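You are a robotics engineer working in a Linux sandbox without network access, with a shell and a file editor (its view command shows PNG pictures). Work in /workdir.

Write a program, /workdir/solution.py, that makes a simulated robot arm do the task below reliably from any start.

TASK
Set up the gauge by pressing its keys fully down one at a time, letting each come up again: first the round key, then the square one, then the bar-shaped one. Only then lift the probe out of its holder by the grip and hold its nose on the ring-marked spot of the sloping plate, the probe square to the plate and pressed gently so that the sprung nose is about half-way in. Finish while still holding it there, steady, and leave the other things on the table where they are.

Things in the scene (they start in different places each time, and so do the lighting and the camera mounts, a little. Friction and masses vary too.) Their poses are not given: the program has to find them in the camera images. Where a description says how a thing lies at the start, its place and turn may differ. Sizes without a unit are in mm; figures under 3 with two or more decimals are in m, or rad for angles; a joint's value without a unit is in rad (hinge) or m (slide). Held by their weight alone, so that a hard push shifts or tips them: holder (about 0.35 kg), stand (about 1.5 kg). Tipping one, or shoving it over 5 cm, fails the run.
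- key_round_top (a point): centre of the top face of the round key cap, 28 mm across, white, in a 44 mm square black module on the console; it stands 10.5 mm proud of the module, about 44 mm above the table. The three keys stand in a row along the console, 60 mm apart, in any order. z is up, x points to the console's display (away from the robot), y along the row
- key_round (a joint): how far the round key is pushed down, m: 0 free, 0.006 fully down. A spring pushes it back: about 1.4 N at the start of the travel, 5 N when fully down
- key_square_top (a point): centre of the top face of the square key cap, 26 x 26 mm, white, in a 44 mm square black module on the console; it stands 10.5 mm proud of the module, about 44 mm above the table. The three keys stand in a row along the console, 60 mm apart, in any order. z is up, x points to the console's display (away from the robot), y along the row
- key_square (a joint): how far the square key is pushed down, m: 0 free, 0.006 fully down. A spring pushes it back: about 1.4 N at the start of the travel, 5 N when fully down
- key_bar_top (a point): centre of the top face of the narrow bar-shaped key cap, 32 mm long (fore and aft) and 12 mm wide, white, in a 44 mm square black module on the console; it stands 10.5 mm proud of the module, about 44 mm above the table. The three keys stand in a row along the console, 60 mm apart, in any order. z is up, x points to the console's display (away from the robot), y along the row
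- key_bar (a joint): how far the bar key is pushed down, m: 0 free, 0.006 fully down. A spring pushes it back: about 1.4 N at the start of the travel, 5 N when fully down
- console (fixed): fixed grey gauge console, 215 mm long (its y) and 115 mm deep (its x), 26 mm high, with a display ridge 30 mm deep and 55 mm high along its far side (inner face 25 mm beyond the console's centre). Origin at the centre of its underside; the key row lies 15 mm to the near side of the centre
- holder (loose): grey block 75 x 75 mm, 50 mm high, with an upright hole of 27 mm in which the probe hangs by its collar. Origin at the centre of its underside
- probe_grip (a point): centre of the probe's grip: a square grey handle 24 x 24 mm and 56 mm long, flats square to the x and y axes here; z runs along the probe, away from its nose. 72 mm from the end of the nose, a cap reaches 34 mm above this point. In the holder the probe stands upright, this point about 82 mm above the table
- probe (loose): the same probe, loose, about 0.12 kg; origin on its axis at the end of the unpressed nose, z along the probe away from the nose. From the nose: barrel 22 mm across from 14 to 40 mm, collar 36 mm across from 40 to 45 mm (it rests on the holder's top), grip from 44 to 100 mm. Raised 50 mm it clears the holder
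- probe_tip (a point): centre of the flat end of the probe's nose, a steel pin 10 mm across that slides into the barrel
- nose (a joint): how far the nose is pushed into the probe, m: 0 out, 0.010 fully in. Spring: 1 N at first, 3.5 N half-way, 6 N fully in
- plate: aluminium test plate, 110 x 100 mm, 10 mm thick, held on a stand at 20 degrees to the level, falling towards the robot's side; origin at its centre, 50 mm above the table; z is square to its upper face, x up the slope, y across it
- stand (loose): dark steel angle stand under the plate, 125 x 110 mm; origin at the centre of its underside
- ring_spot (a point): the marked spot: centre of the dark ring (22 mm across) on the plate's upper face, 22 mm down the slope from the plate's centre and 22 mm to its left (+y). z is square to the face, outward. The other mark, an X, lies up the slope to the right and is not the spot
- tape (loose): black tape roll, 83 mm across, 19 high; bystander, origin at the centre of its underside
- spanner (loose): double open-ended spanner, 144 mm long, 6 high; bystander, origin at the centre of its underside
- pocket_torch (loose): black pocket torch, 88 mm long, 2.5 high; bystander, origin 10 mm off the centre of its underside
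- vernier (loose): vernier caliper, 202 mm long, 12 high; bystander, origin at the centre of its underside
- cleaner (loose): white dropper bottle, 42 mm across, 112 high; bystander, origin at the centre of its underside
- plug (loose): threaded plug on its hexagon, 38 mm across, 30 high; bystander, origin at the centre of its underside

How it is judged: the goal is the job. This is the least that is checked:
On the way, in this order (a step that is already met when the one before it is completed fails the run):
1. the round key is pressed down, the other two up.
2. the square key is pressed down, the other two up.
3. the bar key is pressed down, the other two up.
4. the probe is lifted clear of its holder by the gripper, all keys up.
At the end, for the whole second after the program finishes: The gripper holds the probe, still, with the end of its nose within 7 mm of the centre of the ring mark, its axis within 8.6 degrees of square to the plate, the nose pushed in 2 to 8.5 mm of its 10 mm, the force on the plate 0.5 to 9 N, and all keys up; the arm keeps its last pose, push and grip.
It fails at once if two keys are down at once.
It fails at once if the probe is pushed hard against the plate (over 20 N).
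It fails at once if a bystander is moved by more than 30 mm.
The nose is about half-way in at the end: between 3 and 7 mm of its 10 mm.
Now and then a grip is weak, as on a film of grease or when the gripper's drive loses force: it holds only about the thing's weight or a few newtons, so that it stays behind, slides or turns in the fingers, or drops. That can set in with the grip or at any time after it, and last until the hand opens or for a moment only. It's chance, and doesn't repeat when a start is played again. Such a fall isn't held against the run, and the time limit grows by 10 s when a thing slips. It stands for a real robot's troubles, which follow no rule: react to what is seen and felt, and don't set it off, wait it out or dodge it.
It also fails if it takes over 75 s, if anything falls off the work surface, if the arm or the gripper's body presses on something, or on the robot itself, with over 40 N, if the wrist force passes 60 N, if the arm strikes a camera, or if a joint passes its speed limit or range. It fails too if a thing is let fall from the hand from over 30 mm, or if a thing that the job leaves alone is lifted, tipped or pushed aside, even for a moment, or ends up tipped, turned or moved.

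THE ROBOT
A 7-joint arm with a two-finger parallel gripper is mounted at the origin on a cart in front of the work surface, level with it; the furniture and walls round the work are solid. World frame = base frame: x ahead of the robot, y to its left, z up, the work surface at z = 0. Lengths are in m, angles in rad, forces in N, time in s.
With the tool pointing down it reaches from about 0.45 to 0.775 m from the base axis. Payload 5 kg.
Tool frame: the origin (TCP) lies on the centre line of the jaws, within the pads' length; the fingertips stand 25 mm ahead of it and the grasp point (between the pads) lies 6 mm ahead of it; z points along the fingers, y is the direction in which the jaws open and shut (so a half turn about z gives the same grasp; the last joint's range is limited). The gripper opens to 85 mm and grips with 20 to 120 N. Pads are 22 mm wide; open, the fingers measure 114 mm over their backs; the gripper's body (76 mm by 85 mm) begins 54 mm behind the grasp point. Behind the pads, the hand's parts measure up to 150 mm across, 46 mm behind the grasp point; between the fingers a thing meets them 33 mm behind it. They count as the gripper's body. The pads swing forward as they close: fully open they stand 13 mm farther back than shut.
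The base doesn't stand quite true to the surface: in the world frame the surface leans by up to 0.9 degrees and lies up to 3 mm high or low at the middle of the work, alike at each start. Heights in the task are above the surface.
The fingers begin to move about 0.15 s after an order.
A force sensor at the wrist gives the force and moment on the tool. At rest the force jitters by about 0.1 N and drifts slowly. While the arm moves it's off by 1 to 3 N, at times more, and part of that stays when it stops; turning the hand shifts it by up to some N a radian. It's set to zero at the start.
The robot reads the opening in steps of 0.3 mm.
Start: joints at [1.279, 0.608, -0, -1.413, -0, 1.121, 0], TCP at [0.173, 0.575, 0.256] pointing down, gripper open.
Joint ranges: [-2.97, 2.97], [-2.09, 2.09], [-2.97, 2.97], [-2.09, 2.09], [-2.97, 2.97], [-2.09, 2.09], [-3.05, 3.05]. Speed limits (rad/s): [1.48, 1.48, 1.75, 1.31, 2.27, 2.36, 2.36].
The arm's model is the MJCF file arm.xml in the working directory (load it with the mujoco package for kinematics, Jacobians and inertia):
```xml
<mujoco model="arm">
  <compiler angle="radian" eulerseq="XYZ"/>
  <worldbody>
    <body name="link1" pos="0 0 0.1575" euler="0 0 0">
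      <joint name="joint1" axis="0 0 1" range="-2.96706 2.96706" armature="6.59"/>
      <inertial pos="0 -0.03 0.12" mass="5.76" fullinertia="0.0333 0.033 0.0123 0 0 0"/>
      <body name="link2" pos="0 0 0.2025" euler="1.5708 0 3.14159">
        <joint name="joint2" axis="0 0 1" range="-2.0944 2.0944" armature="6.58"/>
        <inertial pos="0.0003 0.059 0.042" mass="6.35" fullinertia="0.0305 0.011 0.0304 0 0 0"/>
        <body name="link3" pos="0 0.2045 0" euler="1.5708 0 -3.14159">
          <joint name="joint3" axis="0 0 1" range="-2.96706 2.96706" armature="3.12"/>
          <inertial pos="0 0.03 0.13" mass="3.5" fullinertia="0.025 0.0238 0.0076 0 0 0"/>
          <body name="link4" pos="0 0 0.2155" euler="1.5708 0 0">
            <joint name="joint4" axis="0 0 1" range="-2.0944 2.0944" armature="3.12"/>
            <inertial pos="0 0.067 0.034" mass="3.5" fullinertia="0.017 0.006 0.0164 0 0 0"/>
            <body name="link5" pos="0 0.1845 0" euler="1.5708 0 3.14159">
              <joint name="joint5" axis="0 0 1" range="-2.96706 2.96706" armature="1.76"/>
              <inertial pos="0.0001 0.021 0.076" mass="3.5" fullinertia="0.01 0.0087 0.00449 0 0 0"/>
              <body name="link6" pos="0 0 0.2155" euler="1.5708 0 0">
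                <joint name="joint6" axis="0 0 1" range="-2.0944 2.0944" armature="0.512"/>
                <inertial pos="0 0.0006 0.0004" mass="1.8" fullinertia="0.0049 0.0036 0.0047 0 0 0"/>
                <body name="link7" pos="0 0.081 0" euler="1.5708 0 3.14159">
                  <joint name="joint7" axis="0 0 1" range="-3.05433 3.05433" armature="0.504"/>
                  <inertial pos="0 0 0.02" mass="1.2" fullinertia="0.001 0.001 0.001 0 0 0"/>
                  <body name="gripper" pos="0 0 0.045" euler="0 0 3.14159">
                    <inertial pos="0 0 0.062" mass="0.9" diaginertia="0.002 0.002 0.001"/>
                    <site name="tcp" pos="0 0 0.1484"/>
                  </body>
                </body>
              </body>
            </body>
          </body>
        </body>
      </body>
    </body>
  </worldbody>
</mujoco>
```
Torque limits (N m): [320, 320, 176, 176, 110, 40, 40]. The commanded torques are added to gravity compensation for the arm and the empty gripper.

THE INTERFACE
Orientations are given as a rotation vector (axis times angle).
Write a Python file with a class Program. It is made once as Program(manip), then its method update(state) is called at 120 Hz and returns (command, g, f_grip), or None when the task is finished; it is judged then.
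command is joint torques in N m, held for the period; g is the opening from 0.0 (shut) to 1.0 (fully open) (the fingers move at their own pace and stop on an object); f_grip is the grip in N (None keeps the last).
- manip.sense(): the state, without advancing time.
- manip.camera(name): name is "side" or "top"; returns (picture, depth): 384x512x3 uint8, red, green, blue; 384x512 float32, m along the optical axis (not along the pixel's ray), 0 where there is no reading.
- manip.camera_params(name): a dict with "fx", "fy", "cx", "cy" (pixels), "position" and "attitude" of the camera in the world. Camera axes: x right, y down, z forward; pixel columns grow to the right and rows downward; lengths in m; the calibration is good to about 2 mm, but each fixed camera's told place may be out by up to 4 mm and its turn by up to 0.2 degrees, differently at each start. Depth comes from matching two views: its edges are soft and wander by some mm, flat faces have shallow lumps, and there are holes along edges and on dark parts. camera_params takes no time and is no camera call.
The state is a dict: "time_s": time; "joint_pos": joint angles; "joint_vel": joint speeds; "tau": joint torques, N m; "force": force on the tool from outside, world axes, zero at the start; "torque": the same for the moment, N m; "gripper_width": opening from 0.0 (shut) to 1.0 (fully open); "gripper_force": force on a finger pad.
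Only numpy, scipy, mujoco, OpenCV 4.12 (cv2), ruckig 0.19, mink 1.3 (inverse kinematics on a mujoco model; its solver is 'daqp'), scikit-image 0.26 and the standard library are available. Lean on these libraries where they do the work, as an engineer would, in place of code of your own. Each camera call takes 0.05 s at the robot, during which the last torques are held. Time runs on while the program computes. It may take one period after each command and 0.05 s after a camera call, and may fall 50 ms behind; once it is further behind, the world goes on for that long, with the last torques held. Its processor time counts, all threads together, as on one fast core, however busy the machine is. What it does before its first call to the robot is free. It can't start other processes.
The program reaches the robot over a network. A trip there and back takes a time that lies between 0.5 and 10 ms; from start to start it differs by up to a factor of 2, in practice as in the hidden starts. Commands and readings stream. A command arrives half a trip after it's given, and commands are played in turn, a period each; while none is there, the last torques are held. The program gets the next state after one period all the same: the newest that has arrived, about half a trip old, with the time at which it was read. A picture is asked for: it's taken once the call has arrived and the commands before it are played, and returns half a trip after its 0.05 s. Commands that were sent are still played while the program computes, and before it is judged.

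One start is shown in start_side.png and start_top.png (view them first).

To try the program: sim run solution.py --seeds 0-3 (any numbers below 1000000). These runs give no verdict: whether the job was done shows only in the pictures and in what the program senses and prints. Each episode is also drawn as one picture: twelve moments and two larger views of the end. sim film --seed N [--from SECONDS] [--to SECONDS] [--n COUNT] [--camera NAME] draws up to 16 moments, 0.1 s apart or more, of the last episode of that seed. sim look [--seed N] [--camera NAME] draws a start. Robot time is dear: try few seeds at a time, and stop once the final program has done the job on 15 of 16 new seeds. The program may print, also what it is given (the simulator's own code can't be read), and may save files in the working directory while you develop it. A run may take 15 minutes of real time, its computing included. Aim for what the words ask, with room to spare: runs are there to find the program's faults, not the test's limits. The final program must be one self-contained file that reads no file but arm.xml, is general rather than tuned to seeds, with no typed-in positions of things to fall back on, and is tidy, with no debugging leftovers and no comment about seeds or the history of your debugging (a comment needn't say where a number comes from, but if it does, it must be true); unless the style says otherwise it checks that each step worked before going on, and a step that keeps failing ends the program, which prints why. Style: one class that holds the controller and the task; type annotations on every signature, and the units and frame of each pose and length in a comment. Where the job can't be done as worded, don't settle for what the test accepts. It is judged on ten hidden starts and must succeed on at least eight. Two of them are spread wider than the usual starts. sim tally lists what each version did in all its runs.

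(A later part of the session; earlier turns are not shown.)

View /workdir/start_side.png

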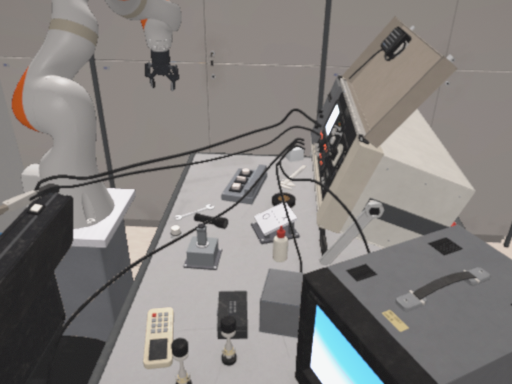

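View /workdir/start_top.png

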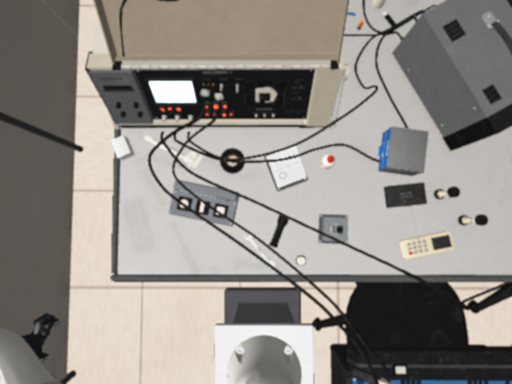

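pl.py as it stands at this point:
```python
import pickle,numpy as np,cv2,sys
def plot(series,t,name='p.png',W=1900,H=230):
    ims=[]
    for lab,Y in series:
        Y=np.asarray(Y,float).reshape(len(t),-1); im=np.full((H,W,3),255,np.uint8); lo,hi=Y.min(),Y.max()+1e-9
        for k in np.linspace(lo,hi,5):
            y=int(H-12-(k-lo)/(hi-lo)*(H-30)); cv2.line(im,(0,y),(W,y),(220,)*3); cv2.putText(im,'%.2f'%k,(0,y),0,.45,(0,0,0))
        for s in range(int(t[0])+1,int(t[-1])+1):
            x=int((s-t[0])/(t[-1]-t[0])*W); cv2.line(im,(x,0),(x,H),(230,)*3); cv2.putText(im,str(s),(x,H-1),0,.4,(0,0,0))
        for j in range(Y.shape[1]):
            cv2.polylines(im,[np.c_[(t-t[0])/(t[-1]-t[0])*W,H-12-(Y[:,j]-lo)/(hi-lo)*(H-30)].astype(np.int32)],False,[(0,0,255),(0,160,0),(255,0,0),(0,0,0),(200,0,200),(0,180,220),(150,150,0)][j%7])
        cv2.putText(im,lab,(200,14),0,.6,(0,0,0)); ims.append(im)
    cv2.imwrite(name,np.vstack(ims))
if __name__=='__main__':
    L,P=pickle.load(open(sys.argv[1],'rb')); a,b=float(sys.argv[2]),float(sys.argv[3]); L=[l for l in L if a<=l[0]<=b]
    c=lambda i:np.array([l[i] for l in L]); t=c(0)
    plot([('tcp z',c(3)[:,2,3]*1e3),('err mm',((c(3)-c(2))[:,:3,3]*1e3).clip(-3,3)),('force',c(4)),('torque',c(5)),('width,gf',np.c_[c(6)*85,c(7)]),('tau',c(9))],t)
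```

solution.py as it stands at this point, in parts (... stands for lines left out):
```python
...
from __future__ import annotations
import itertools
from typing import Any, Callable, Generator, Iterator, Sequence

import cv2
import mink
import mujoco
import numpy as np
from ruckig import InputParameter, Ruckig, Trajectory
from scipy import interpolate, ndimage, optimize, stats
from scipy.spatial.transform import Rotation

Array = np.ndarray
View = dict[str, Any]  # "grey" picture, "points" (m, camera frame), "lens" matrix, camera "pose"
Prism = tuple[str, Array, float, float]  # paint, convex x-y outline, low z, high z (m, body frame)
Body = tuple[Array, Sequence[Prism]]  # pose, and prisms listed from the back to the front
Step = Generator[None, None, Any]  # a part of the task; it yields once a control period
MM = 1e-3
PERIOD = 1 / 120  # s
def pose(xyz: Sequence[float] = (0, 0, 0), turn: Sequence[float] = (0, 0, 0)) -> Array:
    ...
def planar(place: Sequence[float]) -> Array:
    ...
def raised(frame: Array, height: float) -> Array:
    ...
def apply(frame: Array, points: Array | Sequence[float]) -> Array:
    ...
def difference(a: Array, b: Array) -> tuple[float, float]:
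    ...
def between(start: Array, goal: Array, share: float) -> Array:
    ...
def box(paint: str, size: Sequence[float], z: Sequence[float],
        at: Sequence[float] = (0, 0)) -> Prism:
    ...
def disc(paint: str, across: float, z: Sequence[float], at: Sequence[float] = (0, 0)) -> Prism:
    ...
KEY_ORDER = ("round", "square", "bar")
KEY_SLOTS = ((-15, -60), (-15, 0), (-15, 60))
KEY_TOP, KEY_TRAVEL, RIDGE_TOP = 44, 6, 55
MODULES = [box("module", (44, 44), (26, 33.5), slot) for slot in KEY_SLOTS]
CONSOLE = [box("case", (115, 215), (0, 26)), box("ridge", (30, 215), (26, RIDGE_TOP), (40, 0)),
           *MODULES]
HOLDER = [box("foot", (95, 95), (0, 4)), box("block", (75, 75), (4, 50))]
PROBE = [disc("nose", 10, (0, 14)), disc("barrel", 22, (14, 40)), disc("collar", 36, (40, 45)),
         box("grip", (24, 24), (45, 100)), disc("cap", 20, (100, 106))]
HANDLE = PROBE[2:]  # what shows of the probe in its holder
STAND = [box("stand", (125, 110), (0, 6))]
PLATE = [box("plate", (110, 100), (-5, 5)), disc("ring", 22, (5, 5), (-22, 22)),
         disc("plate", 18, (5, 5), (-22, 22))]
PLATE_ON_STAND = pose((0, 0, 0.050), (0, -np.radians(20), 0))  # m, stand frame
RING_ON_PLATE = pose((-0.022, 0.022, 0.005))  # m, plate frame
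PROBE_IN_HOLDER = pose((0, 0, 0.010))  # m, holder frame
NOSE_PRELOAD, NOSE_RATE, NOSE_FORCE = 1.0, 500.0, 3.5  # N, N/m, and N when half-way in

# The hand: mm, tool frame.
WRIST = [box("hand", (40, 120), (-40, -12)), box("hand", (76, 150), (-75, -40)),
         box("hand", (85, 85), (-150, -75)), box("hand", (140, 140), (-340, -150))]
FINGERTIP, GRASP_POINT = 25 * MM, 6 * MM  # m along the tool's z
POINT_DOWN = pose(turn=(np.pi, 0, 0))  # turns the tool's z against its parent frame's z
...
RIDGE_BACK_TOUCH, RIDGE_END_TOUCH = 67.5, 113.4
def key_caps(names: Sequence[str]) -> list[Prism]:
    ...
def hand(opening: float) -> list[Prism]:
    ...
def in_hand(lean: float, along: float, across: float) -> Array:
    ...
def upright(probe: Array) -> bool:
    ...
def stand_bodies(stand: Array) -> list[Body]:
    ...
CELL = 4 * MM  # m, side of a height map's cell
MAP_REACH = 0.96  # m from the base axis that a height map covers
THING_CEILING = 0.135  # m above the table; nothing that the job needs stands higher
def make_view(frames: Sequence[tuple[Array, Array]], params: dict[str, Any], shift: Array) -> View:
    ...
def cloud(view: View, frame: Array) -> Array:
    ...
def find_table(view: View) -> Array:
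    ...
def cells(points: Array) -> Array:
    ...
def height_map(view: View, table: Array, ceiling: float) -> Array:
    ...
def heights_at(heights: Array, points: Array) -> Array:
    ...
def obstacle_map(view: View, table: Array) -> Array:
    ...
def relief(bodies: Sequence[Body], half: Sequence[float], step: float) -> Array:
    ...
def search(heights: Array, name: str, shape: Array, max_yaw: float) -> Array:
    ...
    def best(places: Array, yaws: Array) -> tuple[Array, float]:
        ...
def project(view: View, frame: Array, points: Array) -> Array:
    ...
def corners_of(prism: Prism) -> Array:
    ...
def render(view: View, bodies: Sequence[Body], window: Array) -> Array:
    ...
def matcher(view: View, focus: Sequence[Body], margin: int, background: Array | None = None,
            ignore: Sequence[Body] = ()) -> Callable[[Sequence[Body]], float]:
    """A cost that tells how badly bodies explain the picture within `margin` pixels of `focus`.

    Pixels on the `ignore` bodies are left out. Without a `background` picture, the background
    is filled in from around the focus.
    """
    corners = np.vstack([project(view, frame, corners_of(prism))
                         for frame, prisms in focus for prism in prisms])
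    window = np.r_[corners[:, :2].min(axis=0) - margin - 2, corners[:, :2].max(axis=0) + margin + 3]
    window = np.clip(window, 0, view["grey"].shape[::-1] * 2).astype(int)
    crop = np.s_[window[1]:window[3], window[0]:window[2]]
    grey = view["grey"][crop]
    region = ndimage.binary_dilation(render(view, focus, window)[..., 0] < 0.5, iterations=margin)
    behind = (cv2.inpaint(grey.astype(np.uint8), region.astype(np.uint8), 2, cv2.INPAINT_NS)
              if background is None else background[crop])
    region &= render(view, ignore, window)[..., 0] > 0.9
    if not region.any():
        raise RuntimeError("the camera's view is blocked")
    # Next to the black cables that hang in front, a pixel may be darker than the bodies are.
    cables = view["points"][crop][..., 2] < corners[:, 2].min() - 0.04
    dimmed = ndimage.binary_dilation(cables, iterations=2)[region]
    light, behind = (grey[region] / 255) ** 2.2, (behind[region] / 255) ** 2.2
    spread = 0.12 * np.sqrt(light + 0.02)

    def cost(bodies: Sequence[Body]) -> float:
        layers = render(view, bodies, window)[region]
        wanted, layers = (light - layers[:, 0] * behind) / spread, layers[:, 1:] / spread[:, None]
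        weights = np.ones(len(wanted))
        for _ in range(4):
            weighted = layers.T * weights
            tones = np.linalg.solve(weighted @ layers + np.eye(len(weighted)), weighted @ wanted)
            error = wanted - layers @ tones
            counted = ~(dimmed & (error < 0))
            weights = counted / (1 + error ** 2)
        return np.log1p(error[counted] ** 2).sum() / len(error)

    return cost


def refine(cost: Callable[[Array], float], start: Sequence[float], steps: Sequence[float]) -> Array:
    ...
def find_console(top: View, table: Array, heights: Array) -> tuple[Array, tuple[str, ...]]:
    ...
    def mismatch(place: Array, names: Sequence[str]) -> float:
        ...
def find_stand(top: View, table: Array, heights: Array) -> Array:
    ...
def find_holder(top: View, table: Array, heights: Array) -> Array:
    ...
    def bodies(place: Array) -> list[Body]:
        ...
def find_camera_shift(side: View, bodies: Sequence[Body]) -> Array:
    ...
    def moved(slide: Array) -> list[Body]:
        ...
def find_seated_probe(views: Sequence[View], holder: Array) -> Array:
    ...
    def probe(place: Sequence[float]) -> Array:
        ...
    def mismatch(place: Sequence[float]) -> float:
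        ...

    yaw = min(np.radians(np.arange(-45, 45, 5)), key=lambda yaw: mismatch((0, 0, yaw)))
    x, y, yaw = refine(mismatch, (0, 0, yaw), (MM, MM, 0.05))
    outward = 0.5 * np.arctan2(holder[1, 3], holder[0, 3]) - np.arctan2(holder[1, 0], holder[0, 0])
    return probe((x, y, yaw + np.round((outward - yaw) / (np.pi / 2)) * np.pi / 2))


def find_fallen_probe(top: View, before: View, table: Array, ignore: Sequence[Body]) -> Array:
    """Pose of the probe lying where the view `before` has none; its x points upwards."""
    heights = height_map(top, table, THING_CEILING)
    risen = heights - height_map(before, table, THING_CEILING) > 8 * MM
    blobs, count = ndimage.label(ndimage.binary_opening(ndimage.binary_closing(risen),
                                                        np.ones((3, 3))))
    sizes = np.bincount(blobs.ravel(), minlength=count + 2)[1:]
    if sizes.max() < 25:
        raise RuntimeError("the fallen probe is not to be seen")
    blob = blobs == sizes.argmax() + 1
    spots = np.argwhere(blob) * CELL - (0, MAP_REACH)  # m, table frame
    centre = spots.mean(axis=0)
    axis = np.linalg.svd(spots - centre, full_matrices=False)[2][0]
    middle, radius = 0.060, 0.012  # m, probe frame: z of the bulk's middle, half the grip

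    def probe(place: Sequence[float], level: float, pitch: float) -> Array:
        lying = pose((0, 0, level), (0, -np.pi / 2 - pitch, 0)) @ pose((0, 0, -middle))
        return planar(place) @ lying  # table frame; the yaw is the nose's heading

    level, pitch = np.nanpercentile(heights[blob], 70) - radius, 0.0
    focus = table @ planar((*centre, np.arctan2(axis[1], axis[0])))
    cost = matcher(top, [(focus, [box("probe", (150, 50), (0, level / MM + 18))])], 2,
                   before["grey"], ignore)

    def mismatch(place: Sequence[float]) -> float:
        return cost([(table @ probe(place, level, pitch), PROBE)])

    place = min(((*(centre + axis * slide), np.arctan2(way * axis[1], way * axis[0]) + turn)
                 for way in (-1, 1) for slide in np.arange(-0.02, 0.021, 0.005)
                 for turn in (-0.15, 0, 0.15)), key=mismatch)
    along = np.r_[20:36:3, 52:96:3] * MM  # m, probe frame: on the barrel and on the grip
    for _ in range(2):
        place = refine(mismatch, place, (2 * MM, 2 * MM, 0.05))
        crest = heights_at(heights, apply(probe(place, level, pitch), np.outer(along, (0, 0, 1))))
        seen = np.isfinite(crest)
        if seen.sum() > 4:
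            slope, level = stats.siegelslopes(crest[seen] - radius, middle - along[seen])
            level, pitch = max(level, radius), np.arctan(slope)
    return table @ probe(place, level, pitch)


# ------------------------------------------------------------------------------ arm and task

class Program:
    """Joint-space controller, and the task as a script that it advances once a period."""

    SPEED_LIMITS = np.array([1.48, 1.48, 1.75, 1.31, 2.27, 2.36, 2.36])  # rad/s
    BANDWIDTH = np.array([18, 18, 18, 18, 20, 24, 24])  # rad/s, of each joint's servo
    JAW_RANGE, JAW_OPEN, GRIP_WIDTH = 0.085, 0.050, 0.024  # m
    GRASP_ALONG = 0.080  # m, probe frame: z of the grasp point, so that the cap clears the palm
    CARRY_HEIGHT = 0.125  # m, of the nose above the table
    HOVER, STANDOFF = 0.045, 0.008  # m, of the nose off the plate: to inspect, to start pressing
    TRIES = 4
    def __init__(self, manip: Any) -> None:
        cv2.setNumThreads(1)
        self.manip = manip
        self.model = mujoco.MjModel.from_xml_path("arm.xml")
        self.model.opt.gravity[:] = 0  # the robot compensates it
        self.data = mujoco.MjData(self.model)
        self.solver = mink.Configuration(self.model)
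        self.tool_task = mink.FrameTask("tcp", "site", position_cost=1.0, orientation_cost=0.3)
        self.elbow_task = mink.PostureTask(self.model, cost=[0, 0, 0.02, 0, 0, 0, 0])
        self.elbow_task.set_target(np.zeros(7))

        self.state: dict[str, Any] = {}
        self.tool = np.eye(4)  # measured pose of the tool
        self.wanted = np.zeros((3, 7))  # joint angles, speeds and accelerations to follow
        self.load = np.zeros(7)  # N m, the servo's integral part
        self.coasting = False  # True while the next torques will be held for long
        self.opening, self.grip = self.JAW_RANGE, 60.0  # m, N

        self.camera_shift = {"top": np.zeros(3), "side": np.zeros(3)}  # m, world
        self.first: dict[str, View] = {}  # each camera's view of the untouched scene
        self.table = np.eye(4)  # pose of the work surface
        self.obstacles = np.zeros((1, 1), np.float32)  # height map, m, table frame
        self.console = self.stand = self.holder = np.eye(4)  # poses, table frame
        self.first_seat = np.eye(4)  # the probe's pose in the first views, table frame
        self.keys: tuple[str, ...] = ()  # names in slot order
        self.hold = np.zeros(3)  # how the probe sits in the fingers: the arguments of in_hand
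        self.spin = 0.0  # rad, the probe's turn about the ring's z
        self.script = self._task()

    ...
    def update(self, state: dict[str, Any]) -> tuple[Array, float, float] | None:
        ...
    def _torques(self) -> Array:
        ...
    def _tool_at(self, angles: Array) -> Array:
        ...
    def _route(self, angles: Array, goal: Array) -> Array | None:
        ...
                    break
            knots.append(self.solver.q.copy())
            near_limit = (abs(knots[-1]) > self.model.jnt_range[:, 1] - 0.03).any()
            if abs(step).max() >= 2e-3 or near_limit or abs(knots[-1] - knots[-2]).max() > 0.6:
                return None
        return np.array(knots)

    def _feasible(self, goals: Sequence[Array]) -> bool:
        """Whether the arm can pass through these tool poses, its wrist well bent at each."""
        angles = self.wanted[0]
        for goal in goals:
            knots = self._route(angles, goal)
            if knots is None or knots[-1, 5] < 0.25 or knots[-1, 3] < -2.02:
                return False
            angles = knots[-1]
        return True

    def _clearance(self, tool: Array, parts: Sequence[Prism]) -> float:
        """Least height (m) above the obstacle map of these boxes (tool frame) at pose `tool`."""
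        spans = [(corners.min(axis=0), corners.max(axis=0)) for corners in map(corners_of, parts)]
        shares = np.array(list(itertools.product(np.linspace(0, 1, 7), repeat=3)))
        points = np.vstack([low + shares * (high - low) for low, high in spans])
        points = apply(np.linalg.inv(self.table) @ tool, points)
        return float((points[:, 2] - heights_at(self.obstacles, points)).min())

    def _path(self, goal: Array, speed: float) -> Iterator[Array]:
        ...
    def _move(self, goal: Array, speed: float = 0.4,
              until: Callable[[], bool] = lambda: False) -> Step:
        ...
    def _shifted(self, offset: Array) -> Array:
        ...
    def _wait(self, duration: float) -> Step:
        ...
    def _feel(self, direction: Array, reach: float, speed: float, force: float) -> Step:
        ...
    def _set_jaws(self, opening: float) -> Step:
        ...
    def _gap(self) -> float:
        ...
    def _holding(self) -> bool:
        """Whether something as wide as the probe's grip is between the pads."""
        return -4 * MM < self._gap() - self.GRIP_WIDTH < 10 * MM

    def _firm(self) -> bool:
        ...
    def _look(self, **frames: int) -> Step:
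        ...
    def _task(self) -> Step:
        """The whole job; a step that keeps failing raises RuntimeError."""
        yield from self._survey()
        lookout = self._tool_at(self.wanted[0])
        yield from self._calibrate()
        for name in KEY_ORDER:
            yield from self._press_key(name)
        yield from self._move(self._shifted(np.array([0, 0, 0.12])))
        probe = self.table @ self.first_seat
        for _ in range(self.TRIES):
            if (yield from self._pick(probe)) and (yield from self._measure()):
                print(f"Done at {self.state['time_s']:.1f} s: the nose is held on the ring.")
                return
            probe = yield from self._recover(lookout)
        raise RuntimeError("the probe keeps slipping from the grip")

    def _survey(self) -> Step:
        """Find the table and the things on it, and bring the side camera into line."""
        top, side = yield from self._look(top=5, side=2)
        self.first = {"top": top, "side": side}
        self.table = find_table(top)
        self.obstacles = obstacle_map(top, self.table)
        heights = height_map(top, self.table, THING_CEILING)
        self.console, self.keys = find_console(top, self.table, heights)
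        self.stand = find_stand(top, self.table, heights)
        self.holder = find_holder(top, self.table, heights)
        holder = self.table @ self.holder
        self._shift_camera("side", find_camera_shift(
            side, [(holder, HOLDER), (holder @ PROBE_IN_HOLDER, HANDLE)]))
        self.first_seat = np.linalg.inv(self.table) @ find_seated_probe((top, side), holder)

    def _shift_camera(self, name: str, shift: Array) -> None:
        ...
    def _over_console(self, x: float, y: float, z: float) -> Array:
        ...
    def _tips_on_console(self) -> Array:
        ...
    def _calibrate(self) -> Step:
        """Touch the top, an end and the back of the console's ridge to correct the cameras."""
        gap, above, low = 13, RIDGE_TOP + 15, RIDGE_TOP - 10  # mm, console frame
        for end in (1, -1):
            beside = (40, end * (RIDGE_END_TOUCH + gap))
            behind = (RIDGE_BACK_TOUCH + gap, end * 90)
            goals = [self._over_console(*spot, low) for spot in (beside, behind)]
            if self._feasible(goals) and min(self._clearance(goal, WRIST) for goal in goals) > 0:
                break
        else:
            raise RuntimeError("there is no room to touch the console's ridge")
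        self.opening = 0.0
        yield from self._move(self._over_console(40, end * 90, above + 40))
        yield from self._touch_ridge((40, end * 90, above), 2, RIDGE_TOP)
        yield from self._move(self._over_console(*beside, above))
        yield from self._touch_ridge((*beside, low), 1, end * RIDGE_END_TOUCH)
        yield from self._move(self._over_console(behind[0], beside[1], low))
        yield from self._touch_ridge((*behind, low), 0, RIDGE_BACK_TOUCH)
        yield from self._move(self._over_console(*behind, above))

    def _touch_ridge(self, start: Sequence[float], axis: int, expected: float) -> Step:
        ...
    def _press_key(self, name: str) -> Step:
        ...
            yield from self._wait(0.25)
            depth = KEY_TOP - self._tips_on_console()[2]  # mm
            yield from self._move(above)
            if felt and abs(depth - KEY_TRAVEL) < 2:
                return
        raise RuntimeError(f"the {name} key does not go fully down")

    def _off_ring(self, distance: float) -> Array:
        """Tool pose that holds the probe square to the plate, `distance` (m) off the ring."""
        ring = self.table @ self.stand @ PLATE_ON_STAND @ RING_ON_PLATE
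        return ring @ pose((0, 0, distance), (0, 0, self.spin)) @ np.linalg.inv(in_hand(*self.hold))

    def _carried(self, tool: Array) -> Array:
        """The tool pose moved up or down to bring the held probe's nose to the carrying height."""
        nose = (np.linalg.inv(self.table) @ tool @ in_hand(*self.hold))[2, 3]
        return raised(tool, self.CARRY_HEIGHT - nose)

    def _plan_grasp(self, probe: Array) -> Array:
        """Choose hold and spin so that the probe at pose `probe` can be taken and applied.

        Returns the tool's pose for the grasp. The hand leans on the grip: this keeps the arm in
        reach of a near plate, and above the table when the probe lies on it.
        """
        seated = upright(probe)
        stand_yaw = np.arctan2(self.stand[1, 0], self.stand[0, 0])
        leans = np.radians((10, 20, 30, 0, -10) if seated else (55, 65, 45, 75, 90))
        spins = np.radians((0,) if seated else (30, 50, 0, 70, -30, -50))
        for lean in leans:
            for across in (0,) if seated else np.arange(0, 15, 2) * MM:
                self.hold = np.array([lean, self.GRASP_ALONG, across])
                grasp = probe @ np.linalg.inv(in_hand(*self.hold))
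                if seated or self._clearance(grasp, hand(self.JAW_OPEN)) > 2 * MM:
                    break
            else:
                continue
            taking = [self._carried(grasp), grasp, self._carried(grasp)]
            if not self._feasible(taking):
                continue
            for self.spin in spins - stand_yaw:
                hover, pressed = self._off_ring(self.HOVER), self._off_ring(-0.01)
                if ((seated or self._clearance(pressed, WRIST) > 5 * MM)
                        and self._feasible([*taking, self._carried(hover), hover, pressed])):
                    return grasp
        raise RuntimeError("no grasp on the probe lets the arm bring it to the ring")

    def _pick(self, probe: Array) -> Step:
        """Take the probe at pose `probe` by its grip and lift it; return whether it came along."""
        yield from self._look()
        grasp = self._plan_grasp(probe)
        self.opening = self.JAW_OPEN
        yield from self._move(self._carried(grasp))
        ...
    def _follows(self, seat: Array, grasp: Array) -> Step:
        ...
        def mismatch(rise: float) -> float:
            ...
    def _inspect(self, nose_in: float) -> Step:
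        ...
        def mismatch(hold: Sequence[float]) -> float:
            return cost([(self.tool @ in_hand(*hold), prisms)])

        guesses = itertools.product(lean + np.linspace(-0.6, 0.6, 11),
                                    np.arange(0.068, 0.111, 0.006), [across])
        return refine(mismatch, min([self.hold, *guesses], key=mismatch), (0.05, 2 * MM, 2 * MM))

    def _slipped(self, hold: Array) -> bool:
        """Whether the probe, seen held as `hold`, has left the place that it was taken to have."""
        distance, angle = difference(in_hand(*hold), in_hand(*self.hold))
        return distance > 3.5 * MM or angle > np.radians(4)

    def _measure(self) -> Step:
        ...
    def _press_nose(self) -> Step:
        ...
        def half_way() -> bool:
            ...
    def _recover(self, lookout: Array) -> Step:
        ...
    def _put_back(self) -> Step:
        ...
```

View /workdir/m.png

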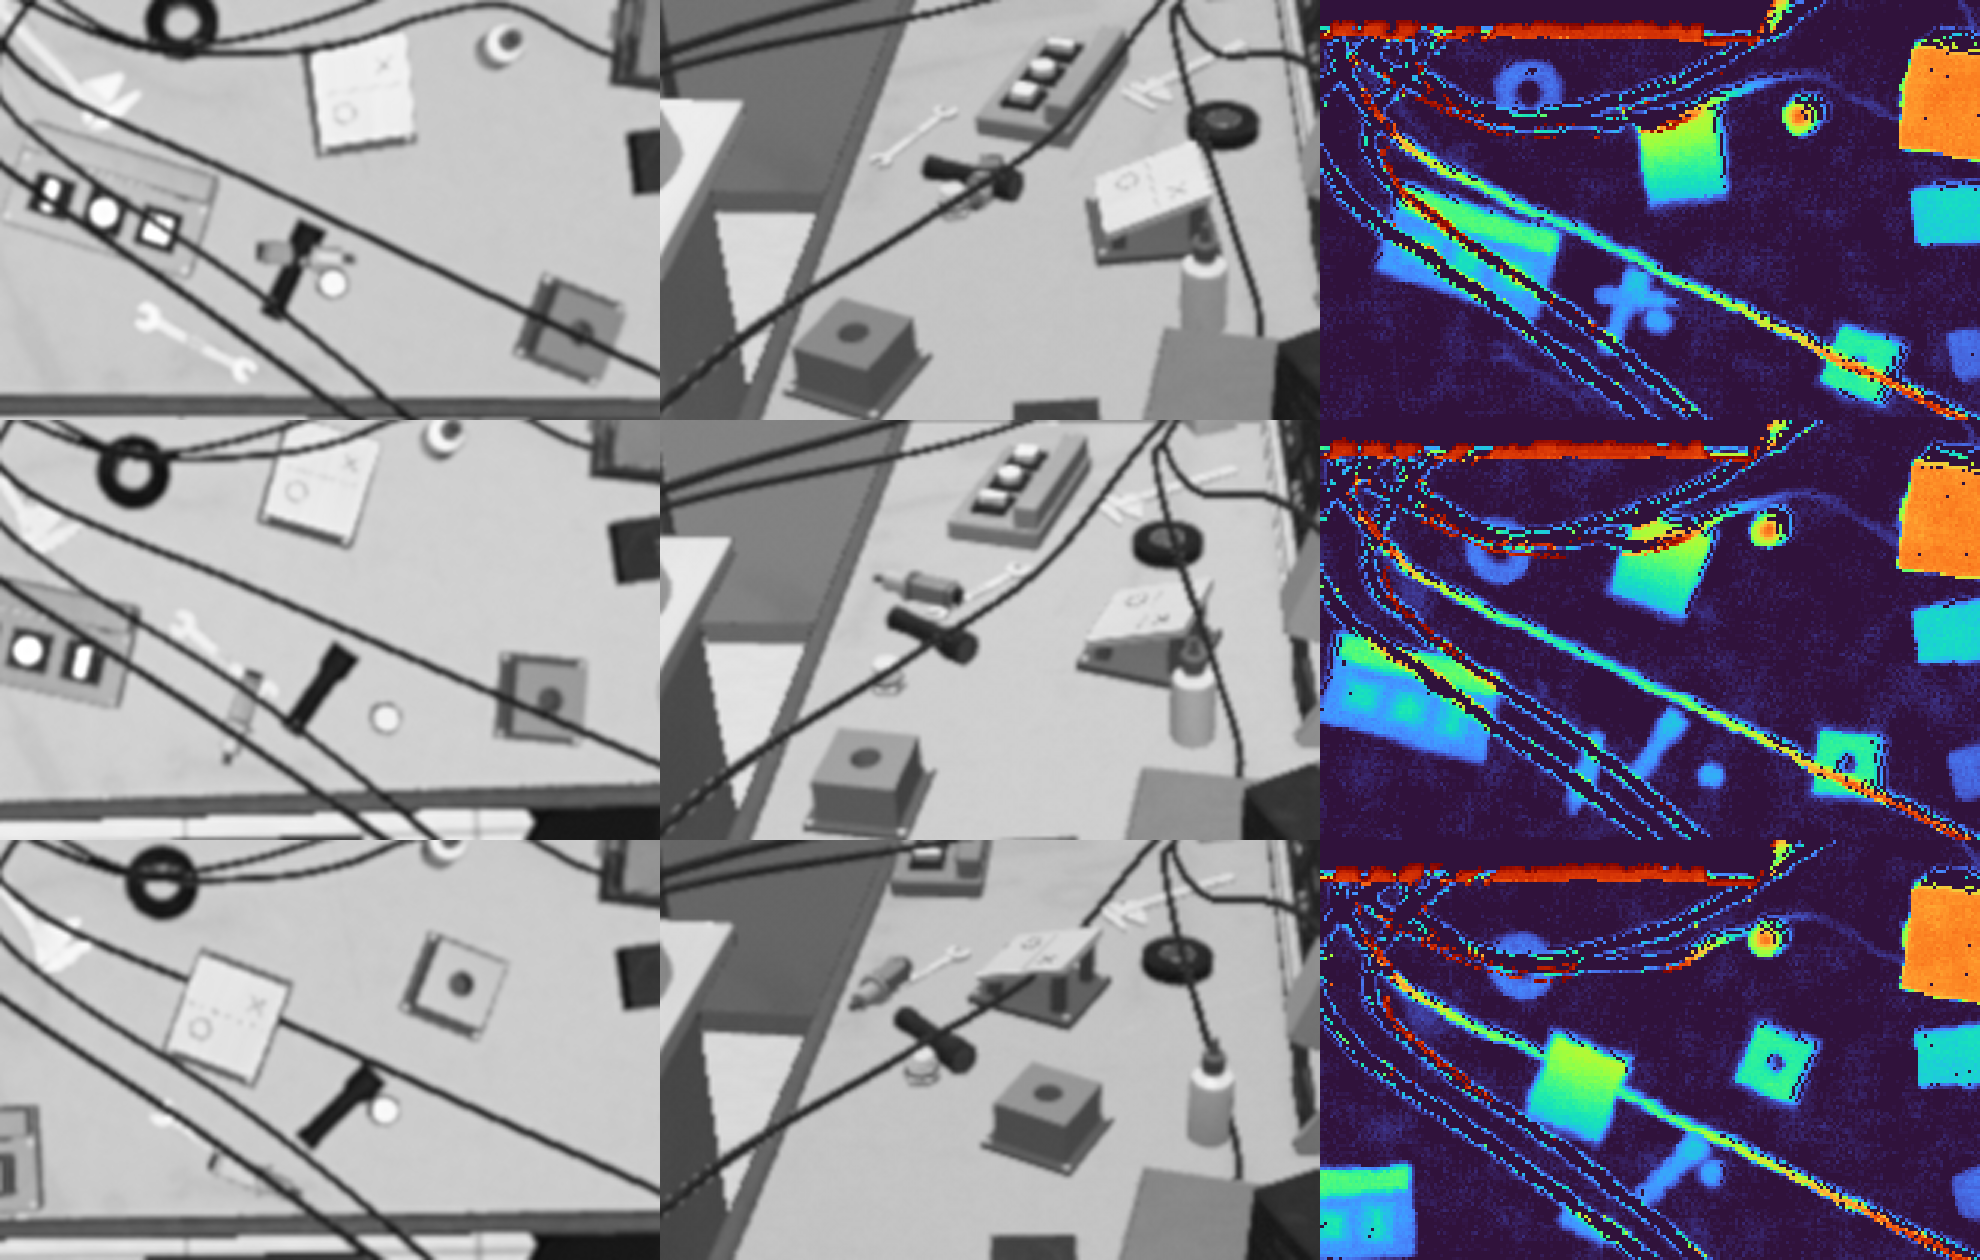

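```bash
cd /workdir; python pl.py logs/468910.pkl 23.5 28; python - <<'E'
s=open('solution.py').read()
def rep(a,b):
    global s
    assert s.count(a)==1,a
    s=s.replace(a,b)
def cut(a,b,new):
    global s
    i=s.index(a); j=s.index(b,i) if b else len(s); s=s[:i]+new+s[j:]
rep(", optimize, stats",", optimize")
cut("def find_fallen_probe","# ------------------------------------------------------------------------------ arm",'''def handle_points(view: View, holder: Array) -> int:
    """How many depth points lie where the probe's handle stands above the pose `holder`."""
    points = apply(np.linalg.inv(holder) @ view["pose"], view["points"])
    return int(((np.hypot(points[..., 0], points[..., 1]) < 0.03)
                & (abs(points[..., 2] - 0.09) < 0.025)).sum())


def find_fallen_probe(views: Sequence[View], before: Sequence[View], table: Array,
                      seat: Array) -> Array:
    """Pose of the probe, which has left the pose `seat` since `before`; its x points upwards."""
    changes = []  # m, table frame: points that look different now and have come nearer
    for view, old in zip(views, before):
        nearer = ndimage.median_filter(np.nan_to_num(old["points"] - view["points"])[..., 2], 3)
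        changed = (abs(view["grey"] - old["grey"]) > 8) & (nearer > 8 * MM)
        changes.append(apply(np.linalg.inv(table) @ view["pose"], view["points"][changed]))
    points = np.vstack(changes)
    points = points[(points[:, 2] > 0) & (points[:, 2] < THING_CEILING)]
    groups = spatial.KDTree(points).query_ball_point(points, 0.07)
    points = points[max(groups, key=len, default=[])]
    if len(points) < 40:
        raise RuntimeError("the fallen probe is not to be seen")
    centre = points.mean(axis=0) - (0, 0, 5 * MM)
    axis = np.linalg.svd(points - centre, full_matrices=False)[2][0]

    def probe(place: Sequence[float]) -> Array:
        """From the middle's x, y, z (m) and the nose's heading and rise (rad), table frame."""
        lying = pose(turn=(0, -np.pi / 2 - place[4], 0)) @ pose((0, 0, -0.06))
        return table @ pose(place[:3], (0, 0, place[3])) @ lying

    heading, rise = np.arctan2(axis[1], axis[0]), np.arcsin(axis[2])
    focus = [(probe((*centre, heading, rise)), [box("probe", (44, 56), (-20, 140))])]
    costs = [matcher(view, focus, 2, old["grey"], [(seat, HANDLE)])
             for view, old in zip(views, before)]

    def mismatch(place: Sequence[float]) -> float:
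        return sum(cost([(probe(place), PROBE)]) for cost in costs)

    fits = []
    for way, yaw in ((1, heading), (-1, heading + np.pi)):
        guesses = [(*(centre + axis * slide), yaw + turn, way * rise)
                   for slide in np.linspace(-0.02, 0.02, 7) for turn in (-0.2, 0, 0.2)]
        fits.append(refine(mismatch, min(guesses, key=mismatch), (*[4 * MM] * 3, 0.1, 0.1)))
    return probe(refine(mismatch, min(fits, key=mismatch), (*[2 * MM] * 3, 0.04, 0.04)))


''')
rep("ndimage, optimize","ndimage, optimize, spatial")
rep('''    if not region.any():
        raise RuntimeError("the camera's view is blocked")
    # Next to the black cables that hang in front, a pixel may be darker than the bodies are.
    cables = view["points"][crop][..., 2] < corners[:, 2].min() - 0.04
    dimmed = ndimage.binary_dilation(cables, iterations=2)[region]
''','''    # Broad things in front hide the bodies; near the black cables a pixel may be too dark.
    in_front = view["points"][crop][..., 2] < corners[:, 2].min() - 0.04
    region &= ~ndimage.binary_opening(in_front, np.ones((9, 9)))
    dimmed = ndimage.binary_dilation(in_front, iterations=2)[region]
''')
rep("return np.log1p(error[counted] ** 2).sum() / len(error)","return np.log1p(error[counted] ** 2).sum() / max(len(error), 1)")
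rep('''        """Whether something as wide as the probe's grip is between the pads."""
        return -4 * MM < self._gap() - self.GRIP_WIDTH < 10 * MM''','''        """Whether the closing fingers are held apart by something about as wide as the probe."""
        return abs(self._gap() - self.GRIP_WIDTH) < 14 * MM''')
rep("HOVER, STANDOFF = 0.045, 0.008","HOVER, STANDOFF = 0.032, 0.007")
cut("    def _plan_grasp","    def _pick",'''    def _plan_grasp(self, probe: Array) -> Array:
        """Choose hold and spin so that the probe at pose `probe` can be taken and applied.

        Returns the tool's pose for the grasp. The hand leans on the grip: this keeps the arm in
        reach of a near plate, and above the table when the probe lies on it.
        """
        seated = upright(probe)
        stand_yaw = np.arctan2(self.stand[1, 0], self.stand[0, 0])
        leans = np.radians((10, 20, 30, 0, -10) if seated else (55, 65, 45, 75, 90))
        spins = np.radians((0, 20, -20) if seated else (30, 50, 0, 70, -30, -50)) - stand_yaw
        for lean, half_turn in itertools.product(leans, (0,) if seated else (0, np.pi)):
            for across in (0,) if seated else np.arange(0, 15, 2) * MM:
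                self.hold = np.array([lean, self.GRASP_ALONG, across])
                self.hold[[0, 2]] *= np.cos(half_turn)
                grasp = probe @ planar((0, 0, half_turn)) @ np.linalg.inv(in_hand(*self.hold))
                if seated or self._clearance(grasp, hand(self.JAW_OPEN)) > 2 * MM:
                    break
            else:
                continue
            lifted = self._reached(self.wanted[0], [self._carried(grasp), grasp,
                                                    self._carried(grasp)])
            for self.spin in () if lifted is None else spins + half_turn:
                hover, pressed = self._off_ring(self.HOVER), self._off_ring(-0.01)
                if ((seated or self._clearance(pressed, WRIST) > 5 * MM) and
                        self._reached(lifted, [self._carried(hover), hover, pressed]) is not None):
                    return grasp
        raise RuntimeError("no grasp on the probe lets the arm bring it to the ring")

''')
cut("    def _feasible","    def _clearance",'''    def _reached(self, angles: Array, goals: Sequence[Array]) -> Array | None:
        """Joint angles (rad) after passing through these tool poses; None if one is awkward.

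        Awkward means out of reach, with the wrist nearly straight or the elbow nearly folded.
        """
        for goal in goals:
            knots = self._route(angles, goal)
            if knots is None or knots[-1, 5] < 0.25 or knots[-1, 3] < -2.04:
                return None
            angles = knots[-1]
        return angles

''')
rep('''            if self._feasible(goals) and min(self._clearance(goal, WRIST) for goal in goals) > 0:
''','''            if (self._reached(self.wanted[0], goals) is not None
                    and min(self._clearance(goal, WRIST) for goal in goals) > 0):
''')
cut("    def _slipped",None,'''    def _aim_error(self, hold: Array) -> tuple[float, float]:
        """How far (m) the nose is off the ring's axis, and the probe's tilt (rad) against it."""
        probe = np.linalg.inv(self._ring()) @ self.tool @ in_hand(*hold)
        return float(np.hypot(*probe[:2, 3])), float(np.arccos(min(probe[2, 2], 1)))

    def _on_target(self, hold: Array) -> bool:
        """Whether the probe, sitting in the fingers as `hold` says, points square at the ring."""
        distance, tilt = self._aim_error(hold)
        return distance < 3.5 * MM and tilt < np.radians(4.5)

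    def _towards_plate(self, distance: float, speed: float) -> Step:
        """Bring the nose to `distance` (m) off the ring at `speed` (m/s), or to an early touch."""
        normal, rest = self._ring()[:3, 2], self.state["force"].copy()
        pushes = [0.0] * 5  # N, the latest forces along the normal

        def touched() -> bool:
            pushes.append((self.state["force"] - rest) @ normal)
            return min(pushes[-5:]) > 4.5

        return (yield from self._move(self._off_ring(distance), speed, touched))

    def _measure(self) -> Step:
        """Bring the held probe to the ring and press its nose half-way in; return if it holds."""
        yield from self._move(self._carried(self._off_ring(self.HOVER)), 0.3)
        presses = 0
        for _ in range(self.TRIES + 1):
            if not self._holding() or presses == 2:
                break
            yield from self._towards_plate(self.HOVER, 0.1)
            hold = yield from self._inspect(0.0)
            if hold is None:
                break
            slide, self.hold = abs(hold[1] - self.hold[1]), hold
            if slide > 6 * MM or not self._on_target(hold):
                print("The probe has moved in the fingers; aiming anew.")
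                if self._reached(self.wanted[0], [self._off_ring(-0.01)]) is None:
                    break
                if not self._on_target(hold):
                    continue
            if (yield from self._press_nose()):
                return True
            print("The probe did not settle on the ring.")
            presses += 1
        return False

    def _press_nose(self) -> Step:
        """Press until the spring's force says half-way; check it by travel, sight and rest."""
        normal = self._ring()[:3, 2]
        yield from self._wait(0.2)
        rest = yield from self._wait(0.1)
        if (yield from self._towards_plate(self.STANDOFF, 0.05)):
            return False
        yield from self._wait(0.2)
        fresh = yield from self._wait(0.2)
        if (fresh - rest) @ normal < 0.7:  # N; more means that the probe has slid onto the plate
            rest = fresh
        trace: list[tuple[float, float]] = []  # tool's place (m) and force (N) along the normal

        def half_way() -> bool:
            trace.append((self.tool[:3, 3] @ normal, (self.state["force"] - rest) @ normal))
            return np.mean([force for _, force in trace[-8:]]) > NOSE_FORCE - 0.1

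        # The reach allows for a probe that slides up in the fingers until its cap meets the palm.
        reach = self.hold[1] - self.GRASP_ALONG + 0.020  # m
        if not (yield from self._move(self._off_ring(-reach), 0.006, half_way)):
            return False
        for _ in range(self.TRIES):
            force = ((yield from self._wait(0.2)) - rest) @ normal
            if abs(force - NOSE_FORCE) < 0.15:
                break
            excess = np.clip((force - NOSE_FORCE) / NOSE_RATE, -1.5 * MM, 1.5 * MM)
            yield from self._move(self._shifted(normal * excess), 0.006)
        hold = yield from self._inspect(NOSE_HALF)
        if hold is None:
            return False
        yield from self._wait(0.3)
        force = ((yield from self._wait(0.2)) - rest) @ normal
        # The nose's depth is the travel since the touch, or, if the probe slid, the depth seen.
        places, forces = np.array(trace).T
        free = ndimage.median_filter(forces, 9) < 0.6 * NOSE_PRELOAD
        depth = places[np.flatnonzero(free).max(initial=0)] - self.tool[:3, 3] @ normal
        slack = 1.5 * MM
        if abs(hold[1] - self.hold[1]) > 1.5 * MM or not free.any():
            depth, slack = -(np.linalg.inv(self._ring()) @ self.tool @ in_hand(*hold))[2, 3], 3 * MM
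        self.hold = hold
        distance, tilt = self._aim_error(hold)
        print(f"Nose in by {depth / MM:.1f} mm with {force:.1f} N, {distance / MM:.1f} mm off the "
              f"ring's centre, {np.degrees(tilt):.1f} degrees off square; "
              f"grip {self.state['gripper_force']:.0f} N.")
        return (self._holding() and self._on_target(hold)
                and abs(force - NOSE_FORCE) < 0.6 and abs(depth - NOSE_HALF) < slack)

    def _recover(self, lookout: Array) -> Step:
        """Put a badly held probe back, then look from the tool pose `lookout` for its pose."""
        if self._holding():
            print("The probe does not stay put in the fingers; putting it back to take it afresh.")
            yield from self._put_back()
        else:
            print("The probe is out of the hand; looking for it.")
        yield from self._set_jaws(self.JAW_OPEN)
        yield from self._move(self._shifted(np.array([0, 0, max(0.2 - self.tool[2, 3], 0.01)])))
        yield from self._move(lookout)
        top, side = yield from self._look(top=4, side=4)
        self.obstacles = np.minimum(self.obstacles, obstacle_map(top, self.table))
        holder = self.table @ self.holder
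        if handle_points(side, holder) < 0.7 * handle_points(self.first["side"], holder):
            return find_fallen_probe((top, side), (self.first["top"], self.first["side"]),
                                     self.table, self.table @ self.first_seat)
        self.holder = find_holder(top, self.table, height_map(top, self.table, THING_CEILING))
        return find_seated_probe((top, side), self.table @ self.holder)

    def _standing(self, nose: Array) -> Array:
        """Tool pose that stands the held probe upright, its nose at the point `nose` (m, world)."""
        probe = self.tool @ in_hand(*self.hold)
        righting = Rotation.align_vectors([self.table[:3, 2]], [probe[:3, 2]])[0].as_rotvec()
        probe = pose(turn=righting) @ probe
        probe[:3, 3] = nose
        return probe @ np.linalg.inv(in_hand(*self.hold))

    def _put_back(self) -> Step:
        """Stand the held probe upright, see how it hangs, and lower it into its holder."""
        yield from self._move(self._off_ring(self.HOVER), 0.05)
        over_plate = self._standing(apply(self._ring(), (0, 0, self.HOVER)))
        yield from self._move(over_plate, 0.2)
        hold = yield from self._inspect(0.0)
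        if hold is None:
            return
        self.hold = hold
        seated = self._standing((self.table @ self.holder @ PROBE_IN_HOLDER)[:3, 3])
        yield from self._move(self._carried(over_plate), 0.2)
        yield from self._move(self._carried(seated), 0.2)
        for nudge in (0, 3 * MM, -3 * MM):  # m along the world's x, where the sight is least sure
            yield from self._move(pose((nudge, 0, 0.045)) @ seated, 0.1)
            yield from self._feel(-self.table[:3, 2], 0.048, 0.03, 4.0)
            if self.tool[2, 3] < seated[2, 3] + 0.015 or not self._holding():
                return
        raise RuntimeError("the probe does not go back into its holder")
''')
rep('''        ring = self.table @ self.stand @ PLATE_ON_STAND @ RING_ON_PLATE
        return ring @ pose((0, 0, distance), (0, 0, self.spin)) @ np.linalg.inv(in_hand(*self.hold))
''','''        probe = self._ring() @ pose((0, 0, distance), (0, 0, self.spin))
        return probe @ np.linalg.inv(in_hand(*self.hold))
''')
rep('''    def _off_ring''','''    def _ring(self) -> Array:
        """Pose of the ring's centre; its z is square to the plate."""
        return self.table @ self.stand @ PLATE_ON_STAND @ RING_ON_PLATE

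    def _off_ring''')
rep("NOSE_PRELOAD, NOSE_RATE, NOSE_FORCE = 1.0, 500.0, 3.5  # N, N/m, and N when half-way in","NOSE_PRELOAD, NOSE_RATE, NOSE_HALF = 1.0, 500.0, 5 * MM  # N, N/m, m\nNOSE_FORCE = NOSE_PRELOAD + NOSE_RATE * NOSE_HALF  # N")
rep("top, side = yield from self._look(top=5, side=2)","top, side = yield from self._look(top=5, side=4)")
open('solution.py','w').write(s)
E
cat > tf.py <<'E'
import pickle,cv2,numpy as np,time,glob
from solution import *
np.set_printoptions(precision=1,suppress=True,linewidth=200)
rows=[]
for n in sorted(glob.glob('drops/*.pkl')):
    L,(looks,K)=pickle.load(open(n,'rb'))
    two=[l for l in looks if len(l[1])==2]; t,vs,tool,hold=two[1]; first=two[0][1]
    p=Program(None); p.__dict__.update(K); p.wanted[0]=L[0][8]; T=K['table']
    print(n,handle_points(vs[1],T@K['holder']),handle_points(first[1],T@K['holder']))
    t0=time.process_time(); P=find_fallen_probe(vs,first,T,T@K['first_seat']); q=np.linalg.inv(T)@P; t1=time.process_time()
    print(q[:3,3]*1e3,q[:3,2]*100,'grip',apply(q,(0,0,.08))*1e3,t1-t0)
    try: p._plan_grasp(P); print(p.hold*[57.3,1e3,1e3],p.spin*57.3,time.process_time()-t1)
    except RuntimeError as e: print(e)
    o=[]
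    for v in vs:
        u,w,_=project(v,P,np.array([[0,0,.055]]))[0].astype(int); im=cv2.cvtColor(cv2.resize(v['grey'][w-25:w+25,u-25:u+25],None,fx=7,fy=7,interpolation=cv2.INTER_CUBIC).clip(0,255).astype(np.uint8),8)
        for pr in PROBE:
            c=(project(v,P,corners_of(pr))[:,:2]-(u-25,w-25)+.5)*7; cv2.polylines(im,[cv2.convexHull(c.astype(np.int32))],True,(0,0,255))
        o.append(im)
    rows.append(np.vstack(o))
cv2.imwrite('m.png',np.hstack(rows))
E
OMP_NUM_THREADS=1 python tf.py
```

View /workdir/m.png

View /workdir/p.png

```text
drops/471670.pkl 17 210
[351.7  37.4  19.3] [ 94.3 -33.3  -2.6] grip [427.1  10.8  17.3] 3.878734376
[55. 80.  8.] 68.28184485211904 0.1216699409999995
drops/484952.pkl 27 212
[462.  -95.9  23.2] [  8.1  98.9 -12.3] grip [468.5 -16.8  13.3] 3.3862770929999995
no grasp on the probe lets the arm bring it to the ring
drops/487163.pkl 0 132
[337.9 -47.9  17.3] [36.2 93.2 -1.4] grip [366.9  26.7  16.2] 3.8968441590000005
[-55.  80.  -8.] 201.57944721523657 0.21294415699999902
```

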